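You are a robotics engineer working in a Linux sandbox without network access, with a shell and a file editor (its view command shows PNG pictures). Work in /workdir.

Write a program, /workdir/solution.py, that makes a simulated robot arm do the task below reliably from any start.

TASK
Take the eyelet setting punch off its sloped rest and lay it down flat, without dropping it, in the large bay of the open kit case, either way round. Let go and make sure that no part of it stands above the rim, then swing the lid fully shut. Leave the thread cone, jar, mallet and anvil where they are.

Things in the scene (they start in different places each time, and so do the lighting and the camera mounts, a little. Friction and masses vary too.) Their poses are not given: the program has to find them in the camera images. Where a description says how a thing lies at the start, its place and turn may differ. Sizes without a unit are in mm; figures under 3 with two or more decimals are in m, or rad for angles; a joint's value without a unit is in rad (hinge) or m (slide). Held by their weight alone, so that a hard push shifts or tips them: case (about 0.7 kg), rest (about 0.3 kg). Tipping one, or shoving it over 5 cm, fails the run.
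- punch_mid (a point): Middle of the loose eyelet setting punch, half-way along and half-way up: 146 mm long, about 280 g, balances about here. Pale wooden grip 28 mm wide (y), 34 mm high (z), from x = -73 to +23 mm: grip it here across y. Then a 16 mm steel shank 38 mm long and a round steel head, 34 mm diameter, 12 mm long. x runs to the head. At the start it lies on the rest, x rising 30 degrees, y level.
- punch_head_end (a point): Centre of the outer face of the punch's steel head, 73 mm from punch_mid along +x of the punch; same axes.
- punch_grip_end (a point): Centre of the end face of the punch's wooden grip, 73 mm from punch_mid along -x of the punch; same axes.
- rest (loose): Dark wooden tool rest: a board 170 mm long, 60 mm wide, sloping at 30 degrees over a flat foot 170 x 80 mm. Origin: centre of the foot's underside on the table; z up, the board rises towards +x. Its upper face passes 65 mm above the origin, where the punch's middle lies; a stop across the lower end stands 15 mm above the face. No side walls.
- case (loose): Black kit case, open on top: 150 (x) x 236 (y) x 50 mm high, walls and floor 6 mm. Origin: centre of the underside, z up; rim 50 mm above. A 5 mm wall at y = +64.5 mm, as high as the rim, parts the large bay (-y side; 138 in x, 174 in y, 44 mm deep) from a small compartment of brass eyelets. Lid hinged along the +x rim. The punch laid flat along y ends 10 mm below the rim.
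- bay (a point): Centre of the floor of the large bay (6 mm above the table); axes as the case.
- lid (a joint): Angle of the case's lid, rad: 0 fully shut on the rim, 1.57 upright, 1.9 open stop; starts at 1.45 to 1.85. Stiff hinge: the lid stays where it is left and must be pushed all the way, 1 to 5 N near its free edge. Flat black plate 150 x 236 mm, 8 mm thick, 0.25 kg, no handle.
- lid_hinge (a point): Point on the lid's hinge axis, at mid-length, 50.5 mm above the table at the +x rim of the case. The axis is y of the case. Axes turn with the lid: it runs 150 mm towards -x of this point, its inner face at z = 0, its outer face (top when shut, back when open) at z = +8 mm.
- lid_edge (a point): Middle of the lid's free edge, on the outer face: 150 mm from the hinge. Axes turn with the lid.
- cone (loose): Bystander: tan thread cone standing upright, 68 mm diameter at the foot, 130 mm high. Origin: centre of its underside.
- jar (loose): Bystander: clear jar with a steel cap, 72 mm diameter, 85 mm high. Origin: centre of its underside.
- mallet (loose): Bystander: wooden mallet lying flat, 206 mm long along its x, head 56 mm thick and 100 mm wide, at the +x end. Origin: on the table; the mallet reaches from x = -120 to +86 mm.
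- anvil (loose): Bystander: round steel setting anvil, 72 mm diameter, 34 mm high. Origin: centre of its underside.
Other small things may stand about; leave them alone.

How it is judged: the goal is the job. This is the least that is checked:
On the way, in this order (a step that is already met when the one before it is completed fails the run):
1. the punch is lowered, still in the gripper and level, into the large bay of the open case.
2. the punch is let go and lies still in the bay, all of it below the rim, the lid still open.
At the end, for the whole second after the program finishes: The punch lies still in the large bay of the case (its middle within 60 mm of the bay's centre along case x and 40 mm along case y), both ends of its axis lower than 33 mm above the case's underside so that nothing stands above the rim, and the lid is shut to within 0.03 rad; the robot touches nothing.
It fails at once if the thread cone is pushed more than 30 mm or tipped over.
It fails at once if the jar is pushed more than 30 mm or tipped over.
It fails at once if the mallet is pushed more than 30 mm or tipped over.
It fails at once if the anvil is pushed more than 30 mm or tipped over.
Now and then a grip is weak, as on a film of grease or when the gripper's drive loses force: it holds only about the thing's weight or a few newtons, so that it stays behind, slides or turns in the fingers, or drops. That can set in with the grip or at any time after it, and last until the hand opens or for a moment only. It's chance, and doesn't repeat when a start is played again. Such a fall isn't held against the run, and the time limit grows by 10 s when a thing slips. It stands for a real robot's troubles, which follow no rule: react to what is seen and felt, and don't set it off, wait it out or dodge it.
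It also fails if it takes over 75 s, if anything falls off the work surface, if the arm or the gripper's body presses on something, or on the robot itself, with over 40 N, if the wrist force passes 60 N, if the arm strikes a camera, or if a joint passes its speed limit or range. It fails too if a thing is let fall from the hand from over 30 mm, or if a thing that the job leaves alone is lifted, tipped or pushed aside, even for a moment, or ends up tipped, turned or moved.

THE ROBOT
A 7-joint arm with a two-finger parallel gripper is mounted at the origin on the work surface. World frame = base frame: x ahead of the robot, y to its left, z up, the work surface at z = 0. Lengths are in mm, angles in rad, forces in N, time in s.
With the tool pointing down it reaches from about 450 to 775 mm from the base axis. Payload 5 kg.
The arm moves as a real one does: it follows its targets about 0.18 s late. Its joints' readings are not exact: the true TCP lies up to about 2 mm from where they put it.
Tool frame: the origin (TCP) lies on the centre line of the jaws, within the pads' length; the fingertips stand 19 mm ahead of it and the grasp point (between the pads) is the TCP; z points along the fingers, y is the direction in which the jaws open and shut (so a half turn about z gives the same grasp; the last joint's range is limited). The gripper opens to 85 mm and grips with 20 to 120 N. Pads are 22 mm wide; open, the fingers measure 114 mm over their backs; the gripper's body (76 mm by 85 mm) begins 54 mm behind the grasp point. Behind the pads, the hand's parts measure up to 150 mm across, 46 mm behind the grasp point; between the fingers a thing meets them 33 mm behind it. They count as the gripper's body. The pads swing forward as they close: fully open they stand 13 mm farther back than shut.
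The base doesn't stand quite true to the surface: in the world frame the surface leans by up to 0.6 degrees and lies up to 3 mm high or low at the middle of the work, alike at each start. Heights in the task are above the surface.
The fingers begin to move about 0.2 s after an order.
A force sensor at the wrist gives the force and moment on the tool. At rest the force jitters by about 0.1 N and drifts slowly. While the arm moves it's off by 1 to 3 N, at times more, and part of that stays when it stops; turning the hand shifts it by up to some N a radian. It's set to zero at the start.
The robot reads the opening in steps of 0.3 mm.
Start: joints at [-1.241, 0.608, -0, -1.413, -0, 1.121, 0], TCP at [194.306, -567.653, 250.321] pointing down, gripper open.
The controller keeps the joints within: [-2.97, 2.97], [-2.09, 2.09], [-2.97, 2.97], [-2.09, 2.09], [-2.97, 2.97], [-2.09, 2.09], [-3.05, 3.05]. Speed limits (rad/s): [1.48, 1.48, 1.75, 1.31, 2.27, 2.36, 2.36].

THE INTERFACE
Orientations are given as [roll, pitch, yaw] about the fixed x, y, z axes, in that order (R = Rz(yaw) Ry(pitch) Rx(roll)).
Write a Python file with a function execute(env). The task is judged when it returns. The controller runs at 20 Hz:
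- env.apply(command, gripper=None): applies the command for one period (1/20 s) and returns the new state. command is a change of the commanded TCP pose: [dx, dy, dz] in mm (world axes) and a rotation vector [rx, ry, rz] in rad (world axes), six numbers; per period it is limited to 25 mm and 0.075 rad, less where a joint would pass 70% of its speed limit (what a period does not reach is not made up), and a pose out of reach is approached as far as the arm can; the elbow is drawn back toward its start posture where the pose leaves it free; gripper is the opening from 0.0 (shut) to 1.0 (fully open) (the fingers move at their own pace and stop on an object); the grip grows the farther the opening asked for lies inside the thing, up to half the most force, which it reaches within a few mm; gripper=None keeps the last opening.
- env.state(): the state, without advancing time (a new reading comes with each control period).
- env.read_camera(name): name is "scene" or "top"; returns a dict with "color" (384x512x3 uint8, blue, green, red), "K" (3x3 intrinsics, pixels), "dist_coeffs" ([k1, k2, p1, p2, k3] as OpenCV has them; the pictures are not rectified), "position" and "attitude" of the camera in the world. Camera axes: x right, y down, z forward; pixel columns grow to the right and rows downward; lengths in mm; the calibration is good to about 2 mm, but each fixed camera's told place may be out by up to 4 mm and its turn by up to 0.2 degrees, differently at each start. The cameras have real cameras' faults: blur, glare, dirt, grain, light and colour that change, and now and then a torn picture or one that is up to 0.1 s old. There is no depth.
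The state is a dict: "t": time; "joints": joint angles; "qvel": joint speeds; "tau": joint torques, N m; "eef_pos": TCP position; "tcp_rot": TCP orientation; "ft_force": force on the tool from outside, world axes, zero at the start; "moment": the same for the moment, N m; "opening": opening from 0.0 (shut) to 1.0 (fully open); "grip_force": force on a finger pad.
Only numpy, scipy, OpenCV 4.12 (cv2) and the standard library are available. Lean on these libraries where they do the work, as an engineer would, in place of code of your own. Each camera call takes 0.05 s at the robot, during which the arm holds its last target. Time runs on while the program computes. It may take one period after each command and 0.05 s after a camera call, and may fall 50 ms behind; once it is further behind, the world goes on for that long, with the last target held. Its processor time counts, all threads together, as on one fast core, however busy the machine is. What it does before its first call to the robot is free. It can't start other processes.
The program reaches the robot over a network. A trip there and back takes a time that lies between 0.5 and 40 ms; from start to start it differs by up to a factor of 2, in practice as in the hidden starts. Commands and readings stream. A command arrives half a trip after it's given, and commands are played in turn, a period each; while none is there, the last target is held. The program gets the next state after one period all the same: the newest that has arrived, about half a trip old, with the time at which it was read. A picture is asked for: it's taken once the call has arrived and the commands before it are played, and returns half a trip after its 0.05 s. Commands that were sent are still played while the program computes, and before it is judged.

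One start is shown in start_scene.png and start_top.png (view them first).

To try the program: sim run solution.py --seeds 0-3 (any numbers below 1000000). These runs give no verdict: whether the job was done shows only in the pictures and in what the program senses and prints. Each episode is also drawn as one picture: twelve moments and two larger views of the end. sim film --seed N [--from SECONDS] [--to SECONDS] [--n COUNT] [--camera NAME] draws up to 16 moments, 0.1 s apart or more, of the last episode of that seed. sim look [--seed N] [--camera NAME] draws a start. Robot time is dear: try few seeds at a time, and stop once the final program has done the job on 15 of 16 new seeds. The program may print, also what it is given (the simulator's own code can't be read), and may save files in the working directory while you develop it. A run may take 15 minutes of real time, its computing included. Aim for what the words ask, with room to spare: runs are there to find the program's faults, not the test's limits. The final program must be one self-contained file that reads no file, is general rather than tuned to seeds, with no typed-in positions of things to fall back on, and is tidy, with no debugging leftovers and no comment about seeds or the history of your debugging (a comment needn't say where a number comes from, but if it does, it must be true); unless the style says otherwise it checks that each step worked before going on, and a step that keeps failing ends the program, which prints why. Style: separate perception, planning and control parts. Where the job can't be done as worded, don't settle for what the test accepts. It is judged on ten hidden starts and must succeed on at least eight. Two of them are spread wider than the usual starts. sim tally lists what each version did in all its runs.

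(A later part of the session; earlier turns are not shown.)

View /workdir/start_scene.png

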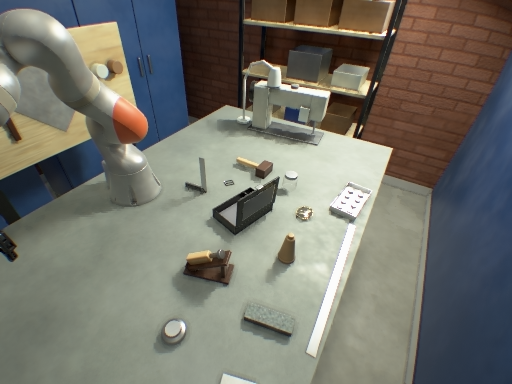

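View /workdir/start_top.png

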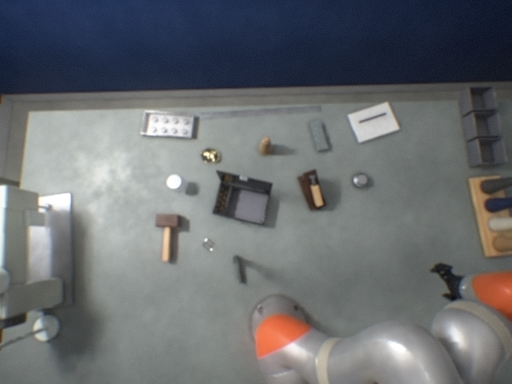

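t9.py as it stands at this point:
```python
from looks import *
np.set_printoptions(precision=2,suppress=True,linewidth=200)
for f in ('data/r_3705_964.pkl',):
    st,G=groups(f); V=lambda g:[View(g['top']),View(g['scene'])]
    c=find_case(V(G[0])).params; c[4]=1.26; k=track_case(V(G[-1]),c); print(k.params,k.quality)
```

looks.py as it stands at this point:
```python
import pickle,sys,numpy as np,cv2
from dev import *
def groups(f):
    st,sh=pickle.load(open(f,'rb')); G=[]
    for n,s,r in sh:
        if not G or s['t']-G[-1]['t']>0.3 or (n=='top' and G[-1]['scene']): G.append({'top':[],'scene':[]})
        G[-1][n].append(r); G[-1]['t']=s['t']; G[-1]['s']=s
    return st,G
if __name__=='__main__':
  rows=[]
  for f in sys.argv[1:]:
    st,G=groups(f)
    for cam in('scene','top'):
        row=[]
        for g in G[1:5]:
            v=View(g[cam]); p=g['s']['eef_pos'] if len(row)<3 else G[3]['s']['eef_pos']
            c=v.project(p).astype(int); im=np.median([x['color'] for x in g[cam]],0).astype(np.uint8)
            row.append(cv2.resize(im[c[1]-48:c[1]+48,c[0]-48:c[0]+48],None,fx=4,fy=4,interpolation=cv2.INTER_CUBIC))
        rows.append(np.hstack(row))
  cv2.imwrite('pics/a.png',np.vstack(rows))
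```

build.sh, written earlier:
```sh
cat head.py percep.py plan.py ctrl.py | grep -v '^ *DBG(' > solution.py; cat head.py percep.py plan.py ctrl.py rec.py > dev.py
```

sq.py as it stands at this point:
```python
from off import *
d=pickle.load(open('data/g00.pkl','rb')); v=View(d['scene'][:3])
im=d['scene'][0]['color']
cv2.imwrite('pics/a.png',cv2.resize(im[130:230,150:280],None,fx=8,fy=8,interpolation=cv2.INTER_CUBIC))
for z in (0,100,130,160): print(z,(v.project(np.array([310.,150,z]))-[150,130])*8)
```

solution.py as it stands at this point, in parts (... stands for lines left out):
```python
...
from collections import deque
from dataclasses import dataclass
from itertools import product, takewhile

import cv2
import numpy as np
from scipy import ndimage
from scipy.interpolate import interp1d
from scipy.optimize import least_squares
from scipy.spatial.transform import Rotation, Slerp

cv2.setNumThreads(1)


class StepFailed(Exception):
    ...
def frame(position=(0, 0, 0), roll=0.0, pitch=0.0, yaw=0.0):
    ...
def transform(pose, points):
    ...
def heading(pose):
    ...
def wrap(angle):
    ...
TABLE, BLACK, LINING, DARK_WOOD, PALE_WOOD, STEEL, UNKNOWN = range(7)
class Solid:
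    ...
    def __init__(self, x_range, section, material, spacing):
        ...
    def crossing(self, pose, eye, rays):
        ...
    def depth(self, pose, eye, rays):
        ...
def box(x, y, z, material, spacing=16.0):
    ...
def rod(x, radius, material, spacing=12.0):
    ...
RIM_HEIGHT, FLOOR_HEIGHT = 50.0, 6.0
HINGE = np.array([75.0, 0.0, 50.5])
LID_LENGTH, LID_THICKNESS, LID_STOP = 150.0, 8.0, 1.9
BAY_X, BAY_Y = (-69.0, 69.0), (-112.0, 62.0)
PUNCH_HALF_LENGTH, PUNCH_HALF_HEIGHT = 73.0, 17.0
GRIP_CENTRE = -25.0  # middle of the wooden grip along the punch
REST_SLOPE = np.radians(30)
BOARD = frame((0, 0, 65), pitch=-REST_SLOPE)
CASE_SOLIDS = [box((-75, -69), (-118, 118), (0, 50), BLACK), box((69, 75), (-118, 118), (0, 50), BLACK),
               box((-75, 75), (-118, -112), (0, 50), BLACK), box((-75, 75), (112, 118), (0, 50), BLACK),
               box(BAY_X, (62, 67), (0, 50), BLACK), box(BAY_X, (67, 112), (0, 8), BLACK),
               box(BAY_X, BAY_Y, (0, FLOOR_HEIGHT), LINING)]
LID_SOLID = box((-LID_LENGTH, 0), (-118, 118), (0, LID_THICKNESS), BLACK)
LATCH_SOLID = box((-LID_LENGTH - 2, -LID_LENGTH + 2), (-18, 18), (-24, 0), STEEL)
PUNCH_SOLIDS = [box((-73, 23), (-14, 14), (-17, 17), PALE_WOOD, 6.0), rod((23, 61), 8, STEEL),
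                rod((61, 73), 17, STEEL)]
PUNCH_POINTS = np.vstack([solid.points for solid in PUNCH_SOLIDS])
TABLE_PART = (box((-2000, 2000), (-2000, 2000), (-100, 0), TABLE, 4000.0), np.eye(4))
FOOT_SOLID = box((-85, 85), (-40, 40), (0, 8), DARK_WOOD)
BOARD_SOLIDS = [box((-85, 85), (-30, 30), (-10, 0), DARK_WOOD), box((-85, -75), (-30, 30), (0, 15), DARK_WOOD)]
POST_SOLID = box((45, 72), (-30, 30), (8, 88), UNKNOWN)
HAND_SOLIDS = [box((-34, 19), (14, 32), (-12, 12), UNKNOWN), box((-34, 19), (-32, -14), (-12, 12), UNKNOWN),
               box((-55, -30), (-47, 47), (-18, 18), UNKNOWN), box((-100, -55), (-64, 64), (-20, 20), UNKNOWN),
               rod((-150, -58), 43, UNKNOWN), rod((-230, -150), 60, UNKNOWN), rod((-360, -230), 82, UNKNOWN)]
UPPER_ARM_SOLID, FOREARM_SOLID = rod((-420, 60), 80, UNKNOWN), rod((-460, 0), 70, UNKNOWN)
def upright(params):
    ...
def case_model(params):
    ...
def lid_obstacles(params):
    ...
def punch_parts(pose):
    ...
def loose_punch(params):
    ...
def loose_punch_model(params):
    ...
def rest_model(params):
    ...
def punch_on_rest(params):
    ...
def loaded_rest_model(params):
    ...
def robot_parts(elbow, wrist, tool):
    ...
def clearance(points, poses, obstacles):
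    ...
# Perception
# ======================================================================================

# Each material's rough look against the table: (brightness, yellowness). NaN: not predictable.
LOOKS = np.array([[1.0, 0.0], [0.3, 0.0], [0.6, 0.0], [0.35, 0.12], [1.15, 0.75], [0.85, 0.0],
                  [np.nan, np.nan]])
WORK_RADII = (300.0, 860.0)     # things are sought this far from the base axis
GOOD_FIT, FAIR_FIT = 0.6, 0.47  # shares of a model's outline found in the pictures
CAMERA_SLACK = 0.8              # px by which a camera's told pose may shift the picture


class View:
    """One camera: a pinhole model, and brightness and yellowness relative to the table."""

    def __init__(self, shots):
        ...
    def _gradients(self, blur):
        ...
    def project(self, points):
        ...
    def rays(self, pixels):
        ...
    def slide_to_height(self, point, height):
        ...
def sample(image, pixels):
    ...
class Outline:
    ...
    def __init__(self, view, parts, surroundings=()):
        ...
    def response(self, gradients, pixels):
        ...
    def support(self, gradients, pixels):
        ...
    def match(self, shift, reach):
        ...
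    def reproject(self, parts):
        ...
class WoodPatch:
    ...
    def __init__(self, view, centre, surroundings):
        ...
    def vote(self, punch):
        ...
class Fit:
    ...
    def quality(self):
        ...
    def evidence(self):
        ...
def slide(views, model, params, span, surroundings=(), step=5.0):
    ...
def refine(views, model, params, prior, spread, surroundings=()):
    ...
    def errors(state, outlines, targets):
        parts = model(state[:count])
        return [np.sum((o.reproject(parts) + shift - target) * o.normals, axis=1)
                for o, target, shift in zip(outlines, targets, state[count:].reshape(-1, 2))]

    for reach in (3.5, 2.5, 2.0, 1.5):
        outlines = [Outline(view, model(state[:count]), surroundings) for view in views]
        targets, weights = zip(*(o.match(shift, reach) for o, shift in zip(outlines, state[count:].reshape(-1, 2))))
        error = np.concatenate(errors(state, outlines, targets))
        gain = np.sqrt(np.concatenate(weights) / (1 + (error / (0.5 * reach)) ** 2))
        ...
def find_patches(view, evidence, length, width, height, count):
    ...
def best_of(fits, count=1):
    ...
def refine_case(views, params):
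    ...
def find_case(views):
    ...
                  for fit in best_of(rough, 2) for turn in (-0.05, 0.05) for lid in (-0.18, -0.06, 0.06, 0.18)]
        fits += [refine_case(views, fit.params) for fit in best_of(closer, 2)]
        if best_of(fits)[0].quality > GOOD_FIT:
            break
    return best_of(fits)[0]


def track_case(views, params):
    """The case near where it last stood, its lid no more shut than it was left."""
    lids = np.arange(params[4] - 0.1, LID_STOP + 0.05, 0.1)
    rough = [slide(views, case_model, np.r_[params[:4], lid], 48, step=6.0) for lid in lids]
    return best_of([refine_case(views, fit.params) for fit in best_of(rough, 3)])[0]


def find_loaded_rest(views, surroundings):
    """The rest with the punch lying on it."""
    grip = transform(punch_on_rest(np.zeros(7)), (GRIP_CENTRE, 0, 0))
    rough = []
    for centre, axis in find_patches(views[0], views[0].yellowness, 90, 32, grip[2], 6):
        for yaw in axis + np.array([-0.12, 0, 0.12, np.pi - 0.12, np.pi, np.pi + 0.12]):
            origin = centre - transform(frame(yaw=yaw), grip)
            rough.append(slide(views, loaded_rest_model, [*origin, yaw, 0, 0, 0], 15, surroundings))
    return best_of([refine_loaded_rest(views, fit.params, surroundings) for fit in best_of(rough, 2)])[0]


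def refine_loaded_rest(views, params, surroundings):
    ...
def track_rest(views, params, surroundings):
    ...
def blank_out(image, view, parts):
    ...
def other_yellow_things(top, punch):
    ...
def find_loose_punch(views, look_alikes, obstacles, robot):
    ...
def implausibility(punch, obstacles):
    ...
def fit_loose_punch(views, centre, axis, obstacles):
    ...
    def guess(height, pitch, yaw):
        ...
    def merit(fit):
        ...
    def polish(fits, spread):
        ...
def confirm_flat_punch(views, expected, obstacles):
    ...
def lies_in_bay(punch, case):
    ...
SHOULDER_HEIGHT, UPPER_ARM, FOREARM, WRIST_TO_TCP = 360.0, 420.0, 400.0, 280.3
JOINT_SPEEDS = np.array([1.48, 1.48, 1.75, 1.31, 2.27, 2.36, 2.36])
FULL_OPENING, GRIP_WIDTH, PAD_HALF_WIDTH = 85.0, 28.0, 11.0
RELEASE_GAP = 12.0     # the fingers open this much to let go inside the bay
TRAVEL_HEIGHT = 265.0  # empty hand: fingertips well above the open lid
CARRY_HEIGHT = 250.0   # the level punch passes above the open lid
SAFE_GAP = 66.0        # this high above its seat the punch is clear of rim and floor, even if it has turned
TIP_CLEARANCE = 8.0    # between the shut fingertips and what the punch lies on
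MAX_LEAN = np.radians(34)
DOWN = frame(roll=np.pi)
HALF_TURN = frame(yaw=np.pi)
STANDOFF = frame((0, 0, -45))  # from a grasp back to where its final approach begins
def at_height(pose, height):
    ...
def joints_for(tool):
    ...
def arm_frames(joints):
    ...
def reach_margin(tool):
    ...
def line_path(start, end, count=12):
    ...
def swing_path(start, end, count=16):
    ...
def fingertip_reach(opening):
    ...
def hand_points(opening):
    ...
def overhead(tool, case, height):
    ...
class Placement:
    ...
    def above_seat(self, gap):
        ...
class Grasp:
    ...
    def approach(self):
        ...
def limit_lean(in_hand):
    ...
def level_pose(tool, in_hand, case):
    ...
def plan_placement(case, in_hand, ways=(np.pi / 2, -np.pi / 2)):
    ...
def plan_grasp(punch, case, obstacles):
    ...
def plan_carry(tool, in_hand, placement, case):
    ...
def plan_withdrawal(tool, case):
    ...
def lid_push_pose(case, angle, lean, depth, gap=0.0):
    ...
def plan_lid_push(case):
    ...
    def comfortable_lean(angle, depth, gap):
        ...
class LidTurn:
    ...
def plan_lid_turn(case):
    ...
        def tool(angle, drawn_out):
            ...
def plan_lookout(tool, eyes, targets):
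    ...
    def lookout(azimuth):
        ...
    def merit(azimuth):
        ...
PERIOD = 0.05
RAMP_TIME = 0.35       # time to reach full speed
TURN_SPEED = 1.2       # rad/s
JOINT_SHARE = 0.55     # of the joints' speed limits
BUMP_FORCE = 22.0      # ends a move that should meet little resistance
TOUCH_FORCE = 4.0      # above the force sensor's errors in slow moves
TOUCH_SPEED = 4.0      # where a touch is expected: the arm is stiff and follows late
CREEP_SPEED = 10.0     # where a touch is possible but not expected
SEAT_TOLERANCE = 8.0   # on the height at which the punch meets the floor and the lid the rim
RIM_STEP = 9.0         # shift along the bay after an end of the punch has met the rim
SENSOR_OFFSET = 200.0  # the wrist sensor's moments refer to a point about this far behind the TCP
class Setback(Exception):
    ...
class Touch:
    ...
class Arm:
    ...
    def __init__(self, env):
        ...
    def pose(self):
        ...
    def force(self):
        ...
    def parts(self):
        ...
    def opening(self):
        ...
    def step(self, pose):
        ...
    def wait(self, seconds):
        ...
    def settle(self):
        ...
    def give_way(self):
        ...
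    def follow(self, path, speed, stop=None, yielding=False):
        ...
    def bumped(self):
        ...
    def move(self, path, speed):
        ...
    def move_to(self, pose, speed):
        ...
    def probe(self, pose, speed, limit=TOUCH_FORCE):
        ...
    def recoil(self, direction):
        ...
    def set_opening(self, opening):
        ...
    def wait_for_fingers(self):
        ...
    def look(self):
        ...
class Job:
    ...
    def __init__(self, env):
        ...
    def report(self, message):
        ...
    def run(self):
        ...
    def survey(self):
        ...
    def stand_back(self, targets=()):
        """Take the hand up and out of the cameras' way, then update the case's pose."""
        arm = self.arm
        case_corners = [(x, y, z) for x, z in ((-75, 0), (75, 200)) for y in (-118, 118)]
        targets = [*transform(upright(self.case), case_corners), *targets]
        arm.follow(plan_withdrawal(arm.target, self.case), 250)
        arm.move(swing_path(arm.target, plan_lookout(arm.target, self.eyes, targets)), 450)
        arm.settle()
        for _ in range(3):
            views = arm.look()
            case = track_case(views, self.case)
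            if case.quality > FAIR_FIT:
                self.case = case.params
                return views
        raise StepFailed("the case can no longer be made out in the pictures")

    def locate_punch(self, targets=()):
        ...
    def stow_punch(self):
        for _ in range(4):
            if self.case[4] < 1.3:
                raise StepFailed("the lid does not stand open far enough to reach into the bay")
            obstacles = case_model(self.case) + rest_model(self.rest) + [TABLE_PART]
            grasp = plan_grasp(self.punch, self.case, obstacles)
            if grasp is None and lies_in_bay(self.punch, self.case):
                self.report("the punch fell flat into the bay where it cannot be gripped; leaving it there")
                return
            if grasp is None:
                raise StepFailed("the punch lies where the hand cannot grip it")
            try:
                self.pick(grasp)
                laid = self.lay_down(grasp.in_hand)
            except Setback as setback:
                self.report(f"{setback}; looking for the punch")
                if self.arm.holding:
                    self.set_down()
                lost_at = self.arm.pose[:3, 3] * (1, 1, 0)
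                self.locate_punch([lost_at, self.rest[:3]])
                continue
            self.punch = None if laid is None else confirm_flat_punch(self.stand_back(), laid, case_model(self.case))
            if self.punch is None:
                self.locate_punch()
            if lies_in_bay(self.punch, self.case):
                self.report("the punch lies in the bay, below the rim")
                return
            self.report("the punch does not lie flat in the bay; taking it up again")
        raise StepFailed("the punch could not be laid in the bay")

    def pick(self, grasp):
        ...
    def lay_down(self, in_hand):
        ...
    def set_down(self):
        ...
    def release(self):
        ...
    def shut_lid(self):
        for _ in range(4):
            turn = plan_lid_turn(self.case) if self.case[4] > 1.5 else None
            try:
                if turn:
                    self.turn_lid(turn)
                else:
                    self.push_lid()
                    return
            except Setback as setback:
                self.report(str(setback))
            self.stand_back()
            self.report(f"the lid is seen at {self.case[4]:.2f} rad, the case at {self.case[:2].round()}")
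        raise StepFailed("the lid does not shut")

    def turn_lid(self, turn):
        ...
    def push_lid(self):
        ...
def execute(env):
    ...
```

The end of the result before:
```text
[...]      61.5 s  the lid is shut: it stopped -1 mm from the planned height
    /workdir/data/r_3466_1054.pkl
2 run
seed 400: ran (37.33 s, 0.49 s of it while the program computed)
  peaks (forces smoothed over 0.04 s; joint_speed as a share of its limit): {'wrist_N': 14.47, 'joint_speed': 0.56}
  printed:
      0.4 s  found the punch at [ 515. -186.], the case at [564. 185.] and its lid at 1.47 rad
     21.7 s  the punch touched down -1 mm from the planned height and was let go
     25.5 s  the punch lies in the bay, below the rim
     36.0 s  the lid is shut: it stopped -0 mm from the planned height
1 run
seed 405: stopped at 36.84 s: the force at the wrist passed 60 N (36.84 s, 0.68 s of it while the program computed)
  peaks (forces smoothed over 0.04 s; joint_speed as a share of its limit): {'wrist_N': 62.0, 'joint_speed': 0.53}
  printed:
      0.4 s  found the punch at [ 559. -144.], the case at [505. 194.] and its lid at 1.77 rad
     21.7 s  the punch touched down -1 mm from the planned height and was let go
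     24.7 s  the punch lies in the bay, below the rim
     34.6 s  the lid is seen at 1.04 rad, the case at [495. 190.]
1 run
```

```bash
cd /workdir; python3 - <<'E'
def rep(s,a,b):
    assert a in s,a
    return s.replace(a,b)
p=open('percep.py').read()
i,j=p.index("def track_case"),p.index("def find_loaded_rest")
p=p[:i]+'''def track_case(views, params):
    """The case near where it last stood.

    The lid is taken to be no more shut than it was left: glare on its outer face can make it look so.
    """
    lids = np.arange(min(params[4], LID_STOP), LID_STOP + 0.05, 0.1)
    rough = [slide(views, case_model, np.r_[params[:4], lid], 48, step=6.0) for lid in lids]
    fit = best_of([refine_case(views, fit.params) for fit in best_of(rough, 3)])[0]
    fit.params[4] = max(fit.params[4], params[4])
    return fit


'''+p[j:]
open('percep.py','w').write(p)
c=open('ctrl.py').read()
c=rep(c,'''            if self.case[4] < 1.3:
                raise StepFailed("the lid does not stand open far enough to reach into the bay")
''','')
c=rep(c,'f"the lid is seen at {','f"the lid stands at {')
open('ctrl.py','w').write(c)
E
sh build.sh; python3 t9.py; cat > t10.py <<'E'
from looks import *
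np.set_printoptions(precision=2,suppress=True,linewidth=200)
import glob
for f in glob.glob('data/r_*')+glob.glob('drops/*'):
    st,G=groups(f); V=lambda g:[View(g['top']),View(g['scene'])]
    c=find_case(V(G[0])).params
    for g in G[1:]:
        if len(g['top'])==3 and 0.4<g['s']['opening']<0.6:
            k=c.copy(); turned=g['s']['opening']>0.5
            if turned: k[4]=1.25
            k=track_case(V(g),k); print(f,turned,c,k.params,'%.2f'%k.quality)
E
OMP_NUM_THREADS=1 python3 t10.py; md5sum solution.py; sim run solution.py --seeds 405 | grep -v 'drawn\|printed'
```

```text
[502.35 191.48   0.55   0.28   1.29] 0.5374647622841151
data/r_3683_712.pkl False [564.4  184.86  -1.01  -0.07   1.47] [564.33 184.63  -1.14  -0.07   1.47] 0.71
data/r_3571_1005.pkl False [ 493.66 -286.2    -1.81    0.17    1.48] [ 493.6  -286.3    -1.81    0.17    1.48] 0.76
data/r_3705_964.pkl False [505.31 193.79  -0.61   0.27   1.77] [504.9  193.74  -0.51   0.27   1.77] 0.72
data/r_3705_964.pkl True [505.31 193.79  -0.61   0.27   1.77] [502.34 191.49   0.56   0.28   1.29] 0.54
data/r_3626_882.pkl True [498.63 188.3   -1.29  -0.02   1.83] [490.59 188.14  -0.73   0.01   1.31] 0.73
data/r_3447_856.pkl False [ 522.96 -263.46   -0.34   -0.34    1.79] [ 522.86 -263.06   -0.3    -0.34    1.79] 0.72
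data/r_3447_856.pkl True [ 522.96 -263.46   -0.34   -0.34    1.79] [ 517.65 -261.84    0.15   -0.34    1.28] 0.63
data/r_3426_777.pkl False [ 474.18 -194.83   -0.24   -0.27    1.64] [ 473.66 -194.26   -0.4    -0.27    1.64] 0.68
data/r_3718_743.pkl False [548.37 234.91  -1.43   0.06   1.62] [548.13 234.72  -1.45   0.06   1.62] 0.76
data/r_3466_1054.pkl False [380.06 210.26  -1.89   0.31   1.57] [379.91 210.35  -1.86   0.31   1.57] 0.74
data/r_3466_1054.pkl True [380.06 210.26  -1.89   0.31   1.57] [377.27 209.2   -1.47   0.32   1.35] 0.61
drops/r_3447_856.pkl False [ 522.96 -263.46   -0.34   -0.34    1.79] [ 522.87 -263.41   -0.39   -0.33    1.79] 0.71
drops/r_3426_777.pkl False [ 474.18 -194.83   -0.24   -0.27    1.64] [ 474.16 -193.63   -0.53   -0.28    1.64] 0.69
drops/r_3466_1054.pkl True [380.06 210.26  -1.89   0.31   1.57] [380.11 210.6   -1.85   0.31   1.57] 0.75
bcdeecbac3a797584fd0a3ffe990f41f  solution.py
seed 405: ran (46.47 s, 0.71 s of it while the program computed)
  peaks (forces smoothed over 0.04 s; joint_speed as a share of its limit): {'wrist_N': 19.93, 'joint_speed': 0.53}
      0.4 s  found the punch at [ 559. -144.], the case at [505. 194.] and its lid at 1.77 rad
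     21.7 s  the punch touched down -1 mm from the planned height and was let go
     24.8 s  the punch lies in the bay, below the rim
     34.6 s  the lid stands at 1.29 rad, the case at [502. 192.]
     45.1 s  the lid is shut: it stopped -2 mm from the planned height
1 run
```

```bash
cd /workdir; sed -i 's/^GOOD_FIT, FAIR_FIT = 0.6, 0.47  # .*/GOOD_FIT, FAIR_FIT = 0.6, 0.47  # shares of a model'"'"'s outline found in the pictures\nTRACKED_FIT = 0.35              # enough for a thing that is sought where it last stood/' percep.py; sed -i 's/            if case.quality > FAIR_FIT:/            if case.quality > TRACKED_FIT:/' ctrl.py; sh build.sh; grep -n TRACKED solution.py; md5sum solution.py; sim run solution.py --seeds 500-503 | grep -v 'drawn\|printed'; sim run solution.py --seeds 504-507 | grep -v 'drawn\|printed'
```

```text
193:TRACKED_FIT = 0.35              # enough for a thing that is sought where it last stood
1030:            if case.quality > TRACKED_FIT:
d59befc8cf9191b1f70d9d5131eb42aa  solution.py
seed 500: ran (45.8 s, 0.62 s of it while the program computed)
  peaks (forces smoothed over 0.04 s; joint_speed as a share of its limit): {'wrist_N': 15.75, 'joint_speed': 0.54}
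      0.4 s  found the punch at [ 587. -289.], the case at [410. 205.] and its lid at 1.69 rad
     22.3 s  the punch touched down -3 mm from the planned height and was let go
     25.4 s  the punch lies in the bay, below the rim
     34.4 s  the lid stands at 1.32 rad, the case at [406. 205.]
     44.5 s  the lid is shut: it stopped -2 mm from the planned height
seed 501: ran (43.97 s, 0.62 s of it while the program computed)
  peaks (forces smoothed over 0.04 s; joint_speed as a share of its limit): {'wrist_N': 17.4, 'joint_speed': 0.54}
      0.4 s  found the punch at [430. 341.], the case at [ 579. -134.] and its lid at 1.58 rad
     21.2 s  the punch touched down +7 mm from the planned height and was let go
     24.1 s  the punch lies in the bay, below the rim
     33.1 s  the lid stands at 1.29 rad, the case at [ 578. -134.]
     42.6 s  the lid is shut: it stopped +2 mm from the planned height
seed 502: ran (46.23 s, 0.79 s of it while the program computed)
  peaks (forces smoothed over 0.04 s; joint_speed as a share of its limit): {'wrist_N': 19.75, 'joint_speed': 0.54}
      0.4 s  found the punch at [ 536. -182.], the case at [583. 194.] and its lid at 1.61 rad
     22.2 s  the punch touched down -3 mm from the planned height and was let go
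     25.3 s  the punch lies in the bay, below the rim
     34.7 s  the lid stands at 1.32 rad, the case at [584. 192.]
     44.9 s  the lid is shut: it stopped -0 mm from the planned height
seed 503: ran (44.52 s, 0.62 s of it while the program computed)
  peaks (forces smoothed over 0.04 s; joint_speed as a share of its limit): {'wrist_N': 18.0, 'joint_speed': 0.55}
      0.4 s  found the punch at [ 519. -182.], the case at [448. 179.] and its lid at 1.88 rad
     20.2 s  the punch touched down +2 mm from the planned height and was let go
     23.1 s  the punch lies in the bay, below the rim
     33.3 s  the lid stands at 1.31 rad, the case at [443. 178.]
     43.2 s  the lid is shut: it stopped -1 mm from the planned height
4 run
seed 504: ran (49.16 s, 0.62 s of it while the program computed)
  peaks (forces smoothed over 0.04 s; joint_speed as a share of its limit): {'wrist_N': 21.23, 'joint_speed': 0.54}
      0.4 s  found the punch at [ 434. -297.], the case at [501. 118.] and its lid at 1.66 rad
     23.8 s  the punch touched down -1 mm from the planned height and was let go
     27.8 s  the punch lies in the bay, below the rim
     37.8 s  the lid stands at 1.34 rad, the case at [498. 117.]
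     47.8 s  the lid is shut: it stopped +1 mm from the planned height
seed 505: ran (47.53 s, 0.64 s of it while the program computed)
  peaks (forces smoothed over 0.04 s; joint_speed as a share of its limit): {'wrist_N': 17.39, 'joint_speed': 0.54}
      0.4 s  found the punch at [ 573. -144.], the case at [500. 215.] and its lid at 1.68 rad
     21.5 s  the punch touched down -1 mm from the planned height and was let go
     24.5 s  the punch lies in the bay, below the rim
     35.8 s  the lid stands at 1.29 rad, the case at [494. 214.]
     46.2 s  the lid is shut: it stopped -2 mm from the planned height
seed 506: ran (46.81 s, 0.63 s of it while the program computed)
  peaks (forces smoothed over 0.04 s; joint_speed as a share of its limit): {'wrist_N': 19.16, 'joint_speed': 0.55}
      0.4 s  found the punch at [500. 300.], the case at [ 554. -143.] and its lid at 1.84 rad
     21.4 s  the punch touched down +5 mm from the planned height and was let go
     25.0 s  the punch lies in the bay, below the rim
     35.8 s  the lid stands at 1.28 rad, the case at [ 550. -143.]
     45.5 s  the lid is shut: it stopped +1 mm from the planned height
seed 507: ran (34.51 s, 0.52 s of it while the program computed)
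  peaks (forces smoothed over 0.04 s; joint_speed as a share of its limit): {'wrist_N': 18.28, 'joint_speed': 0.49}
      0.4 s  found the punch at [523.  95.], the case at [ 478. -242.] and its lid at 1.47 rad
     20.6 s  the punch touched down +6 mm from the planned height and was let go
     23.4 s  the punch lies in the bay, below the rim
     33.2 s  the lid is shut: it stopped +3 mm from the planned height
4 run
```

```bash
cd /workdir; sim run solution.py --seeds 508-511 | grep -v 'drawn\|printed'; sim run solution.py --seeds 512-515 | grep -v 'drawn\|printed'; sim tally | tail -3; python3 -c "
import cv2,numpy as np,glob
T=[]
for n in range(500,516):
    x=cv2.imread(glob.glob('pics/film_*_%d.png'%n)[0]); t=cv2.resize(x[820:1010,770:1030],None,fx=1.5,fy=1.5,interpolation=cv2.INTER_CUBIC); cv2.putText(t,str(n),(5,20),0,.7,(0,255,255),2); T.append(t)
cv2.imwrite('pics/a.png',np.vstack([np.hstack(T[i:i+4]) for i in range(0,16,4)]))"
```

View /workdir/pics/a.png

```text
seed 508: ran (44.87 s, 0.71 s of it while the program computed)
  peaks (forces smoothed over 0.04 s; joint_speed as a share of its limit): {'wrist_N': 19.43, 'joint_speed': 0.53}
      0.4 s  found the punch at [ 478. -138.], the case at [399. 318.] and its lid at 1.60 rad
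     21.4 s  the punch touched down +0 mm from the planned height and was let go
     24.1 s  the punch lies in the bay, below the rim
     32.9 s  the lid stands at 1.29 rad, the case at [390. 319.]
     43.5 s  the lid is shut: it stopped -2 mm from the planned height
seed 509: ran (45.8 s, 0.64 s of it while the program computed)
  peaks (forces smoothed over 0.04 s; joint_speed as a share of its limit): {'wrist_N': 17.05, 'joint_speed': 0.54}
      0.4 s  found the punch at [ 454. -165.], the case at [552. 222.] and its lid at 1.71 rad
     20.1 s  the punch touched down +0 mm from the planned height and was let go
     23.9 s  the punch lies in the bay, below the rim
     34.3 s  the lid stands at 1.32 rad, the case at [548. 219.]
     44.5 s  the lid is shut: it stopped -0 mm from the planned height
seed 510: ran (43.54 s, 0.69 s of it while the program computed)
  peaks (forces smoothed over 0.04 s; joint_speed as a share of its limit): {'wrist_N': 20.76, 'joint_speed': 0.54}
      0.4 s  found the punch at [483. 254.], the case at [ 519. -100.] and its lid at 1.78 rad
     20.3 s  the punch touched down +6 mm from the planned height and was let go
     23.1 s  the punch lies in the bay, below the rim
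     32.9 s  the lid stands at 1.29 rad, the case at [ 514. -102.]
     42.2 s  the lid is shut: it stopped +3 mm from the planned height
seed 511: ran (44.29 s, 0.62 s of it while the program computed)
  peaks (forces smoothed over 0.04 s; joint_speed as a share of its limit): {'wrist_N': 15.91, 'joint_speed': 0.52}
      0.4 s  found the punch at [581. 215.], the case at [ 448. -143.] and its lid at 1.79 rad
     21.4 s  the punch touched down +2 mm from the planned height and was let go
     24.2 s  the punch lies in the bay, below the rim
     33.6 s  the lid stands at 1.29 rad, the case at [ 443. -145.]
     43.0 s  the lid is shut: it stopped +1 mm from the planned height
4 run
seed 512: ran (44.19 s, 0.84 s of it while the program computed)
  peaks (forces smoothed over 0.04 s; joint_speed as a share of its limit): {'wrist_N': 38.71, 'joint_speed': 0.54}
      0.4 s  found the punch at [501. 250.], the case at [ 530. -133.] and its lid at 1.64 rad
     20.8 s  the punch touched down +10 mm from the planned height and was let go
     24.3 s  the punch lies in the bay, below the rim
     33.6 s  the lid stands at 1.28 rad, the case at [ 526. -131.]
     42.9 s  the lid is shut: it stopped +2 mm from the planned height
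seed 513: ran (46.74 s, 0.58 s of it while the program computed)
  peaks (forces smoothed over 0.04 s; joint_speed as a share of its limit): {'wrist_N': 15.58, 'joint_speed': 0.54}
      0.4 s  found the punch at [ 562. -237.], the case at [464. 305.] and its lid at 1.71 rad
     22.3 s  the punch touched down -3 mm from the planned height and was let go
     25.1 s  the punch lies in the bay, below the rim
     34.8 s  the lid stands at 1.31 rad, the case at [459. 306.]
     45.4 s  the lid is shut: it stopped -2 mm from the planned height
seed 514: ran (35.87 s, 0.51 s of it while the program computed)
  peaks (forces smoothed over 0.04 s; joint_speed as a share of its limit): {'wrist_N': 18.59, 'joint_speed': 0.54}
      0.4 s  found the punch at [633. 121.], the case at [ 561. -212.] and its lid at 1.49 rad
     21.4 s  the punch touched down +3 mm from the planned height and was let go
     24.6 s  the punch lies in the bay, below the rim
     34.5 s  the lid is shut: it stopped +2 mm from the planned height
seed 515: ran (37.08 s, 0.47 s of it while the program computed)
  peaks (forces smoothed over 0.04 s; joint_speed as a share of its limit): {'wrist_N': 18.17, 'joint_speed': 0.54}
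      0.4 s  found the punch at [ 402. -307.], the case at [599. 118.] and its lid at 1.45 rad
     21.4 s  the punch touched down -5 mm from the planned height and was let go
     25.1 s  the punch lies in the bay, below the rim
     35.8 s  the lid is shut: it stopped -0 mm from the planned height
4 run
version 19, solution.py: 2 runs, on seeds 400,405; peak wrist force 62 N, highest fall 0 mm, largest shift of a thing to be left alone 0 mm
version 20, solution.py: 1 runs, on seeds 405; peak wrist force 20 N, highest fall 0 mm, largest shift of a thing to be left alone 0 mm
version 21, solution.py as it stands: 16 runs, on seeds 500-515; peak wrist force 39 N, highest fall 0 mm, largest shift of a thing to be left alone 2 mm
```

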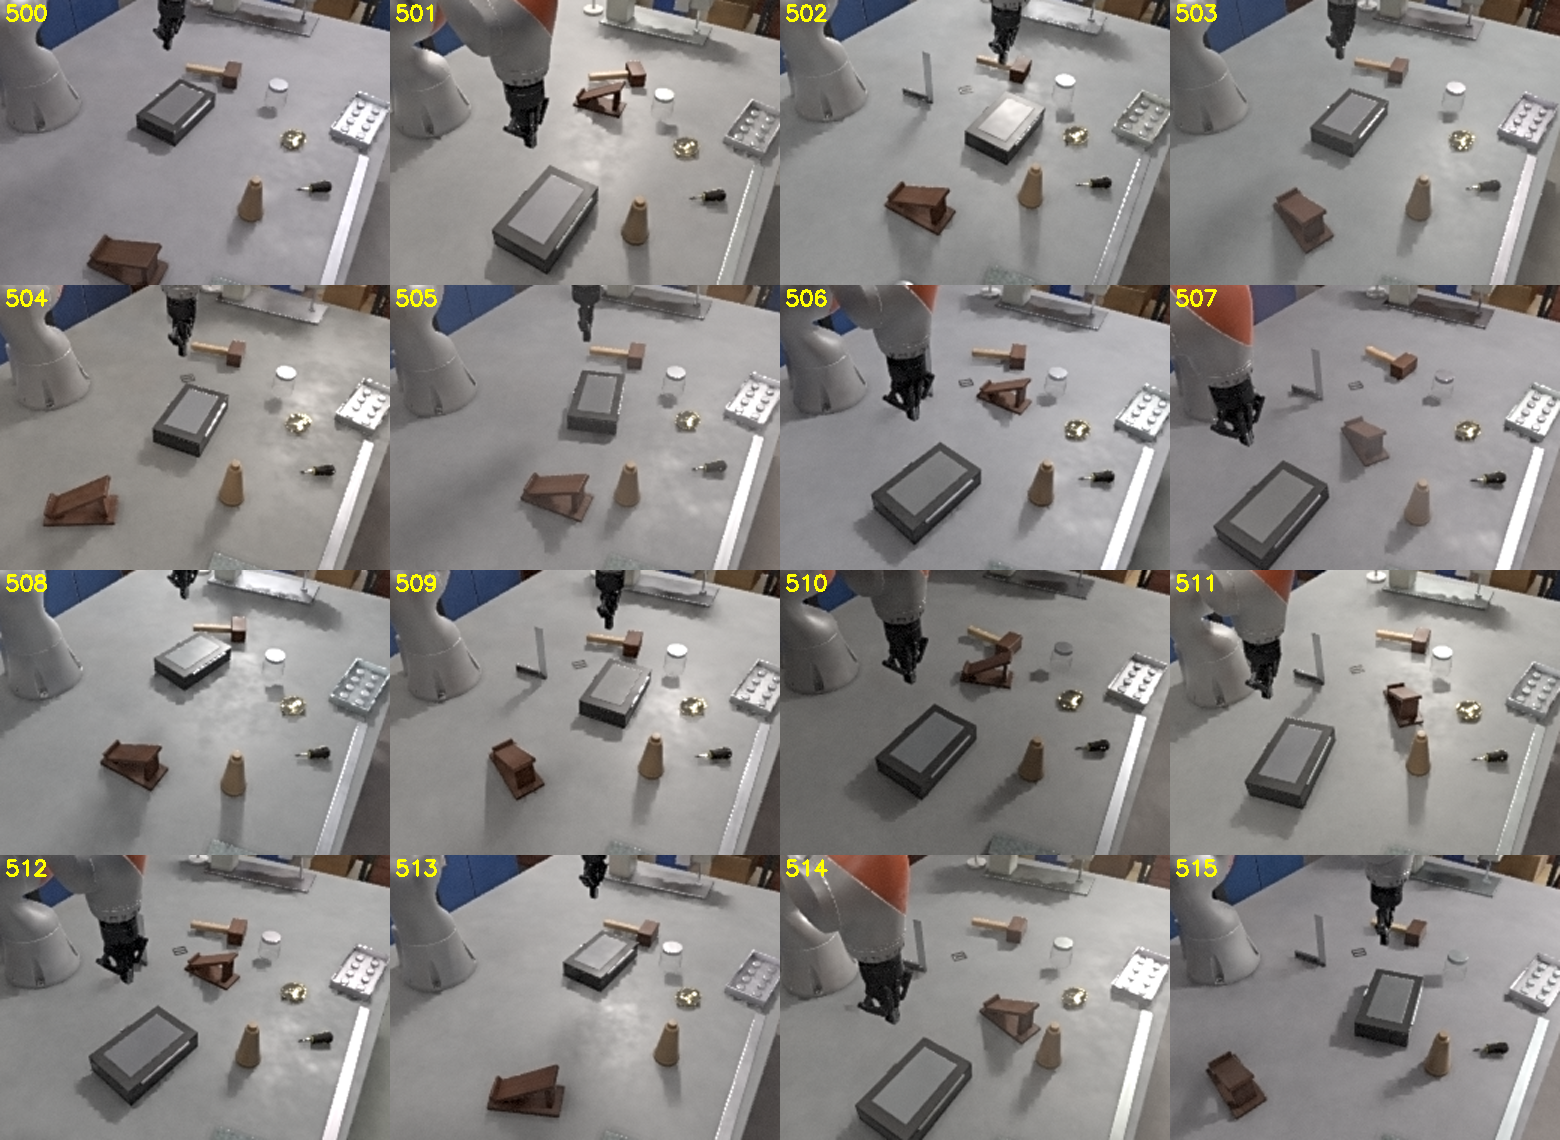

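```bash
cd /workdir; cat > t11.py <<'E'
import re,glob,types,solution as S
from looks import groups
import numpy as np
np.set_printoptions(precision=2,suppress=True,linewidth=200)
src=open('solution.py').read()
names=set(re.findall(r'^\s*(?:def|class) (\w+)',src,re.M))|set(re.findall(r'\b[A-Z][A-Z_]{3,}\b',src))|{'deque','product','takewhile','interp1d','Slerp','ndimage','least_squares'}
print('used once:',[n for n in names if len(re.findall(r'\b%s\b'%n,src))<2], '| leftovers:',re.findall(r'DBG|seed|open\(|pickle',src))
for f in sorted(glob.glob('drops/*'))+['data/r_3683_712.pkl']:
    st,G=groups(f); V=lambda g:[S.View(g['top']),S.View(g['scene'])]
    g=[g for g in G[1:] if len(g['top'])==3][0]
    j=S.Job(types.SimpleNamespace(state=lambda:g['s'])); j.report=lambda m:None
    j.arm.look=lambda:V(G[0]); j.survey()
    j.stand_back=lambda t=():(setattr(j,'case',S.track_case(V(g),j.case).params),V(g))[1]
    j.locate_punch([j.rest[:3]])
    k=S.plan_grasp(j.punch,j.case,S.case_model(j.case)+S.rest_model(j.rest)+[S.TABLE_PART])
    print(f,j.punch[:3,3],j.rest,S.lies_in_bay(j.punch,j.case),k and (round(k.score,2),k.opening,bool(k.tight)))
E
OMP_NUM_THREADS=1 python3 t11.py; sed -n '/^    def shut_lid/,$p' solution.py; mkdir -p dev; for f in *.py *.sh data old drops; do [ $f != solution.py ] && mv $f dev/; done; rm -rf __pycache__; ls; md5sum solution.py
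```

```text
used once: ['INTER_LINEAR', 'execute', 'INTER_AREA'] | leftovers: []
drops/r_3426_777.pkl [597.2  268.87  79.03] [602.65 257.55   0.07   5.84] False (np.float64(0.97), 70, False)
drops/r_3447_856.pkl [593.95 -52.75  19.54] [547.8  189.37   0.27   0.09] False (np.float64(0.98), 70, False)
drops/r_3466_1054.pkl [391.22  12.69  16.78] [ 560.86 -143.26   -1.76    0.35] False (np.float64(0.83), 70, False)
drops/r_3718_743.pkl [496.03 221.37  19.68] [ 514.72 -171.93   -0.2     5.93] True None
data/r_3683_712.pkl [545.01 138.05  44.11] [ 524.68 -184.59    1.06    0.13] False (np.float64(0.89), 48, True)
    def shut_lid(self):
        for _ in range(4):
            turn = plan_lid_turn(self.case) if self.case[4] > 1.5 else None
            try:
                if turn:
                    self.turn_lid(turn)
                else:
                    self.push_lid()
                    return
            except Setback as setback:
                self.report(str(setback))
            self.stand_back()
            self.report(f"the lid stands at {self.case[4]:.2f} rad, the case at {self.case[:2].round()}")
        raise StepFailed("the lid does not shut")

    def turn_lid(self, turn):
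        """Take the lid's edge loosely between the fingers and turn it forward."""
        arm = self.arm
        wide = turn.opening + 36
        arm.set_opening(wide)
        arm.move(swing_path(arm.target, at_height(turn.entry, TRAVEL_HEIGHT)), 450)
        arm.move_to(turn.entry, 150)
        arm.move_to(turn.arc[0], 70)
        arm.wait(0.1)
        arm.set_opening(turn.opening)
        arm.wait_for_fingers()
        arm.follow(turn.arc, 40, lambda: np.linalg.norm(arm.force) > 1.5 * BUMP_FORCE, yielding=True)
        arm.wait(0.1)
        self.case[4] = turn.angle
        arm.set_opening(wide)
        arm.wait_for_fingers()
        arm.move_to(turn.leaving, 120)

    def push_lid(self):
        """Push the lid down until it comes to a hard stop at the height of the rim.

        Touch is the check here: lying flat, the glossy lid can look as pale as the table.
        """
        arm = self.arm
        arc, home = plan_lid_push(self.case)
        arm.set_opening(0)
        arm.move(swing_path(arm.target, at_height(arc[0], TRAVEL_HEIGHT)), 450)
        arm.move_to(arc[0], 150)
        blocked = arm.follow(arc, 60, arm.bumped)
        if blocked:
            arm.recoil(arm.force)
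        else:
            arm.wait(0.15)
            touch = arm.probe(frame((0, 0, -9)) @ home, TOUCH_SPEED, 8.0)
            if touch is None:
                raise Setback("the lid was not felt to stop on the rim")
            gap = touch.tool[2, 3] - home[2, 3]
            blocked = gap > SEAT_TOLERANCE
        arm.follow(line_path(arm.target, at_height(arm.target, TRAVEL_HEIGHT)), 250)
        arm.settle()
        if blocked:
            raise StepFailed("something keeps the lid from shutting")
        self.report(f"the lid is shut: it stopped {gap:+.0f} mm from the planned height")


def execute(env):
    job = Job(env)
    try:
        job.run()
    except (StepFailed, Setback) as failure:
        job.report(f"giving up: {failure}")
dev
pics
solution.py
start_scene.png
start_top.png
d59befc8cf9191b1f70d9d5131eb42aa  solution.py
```

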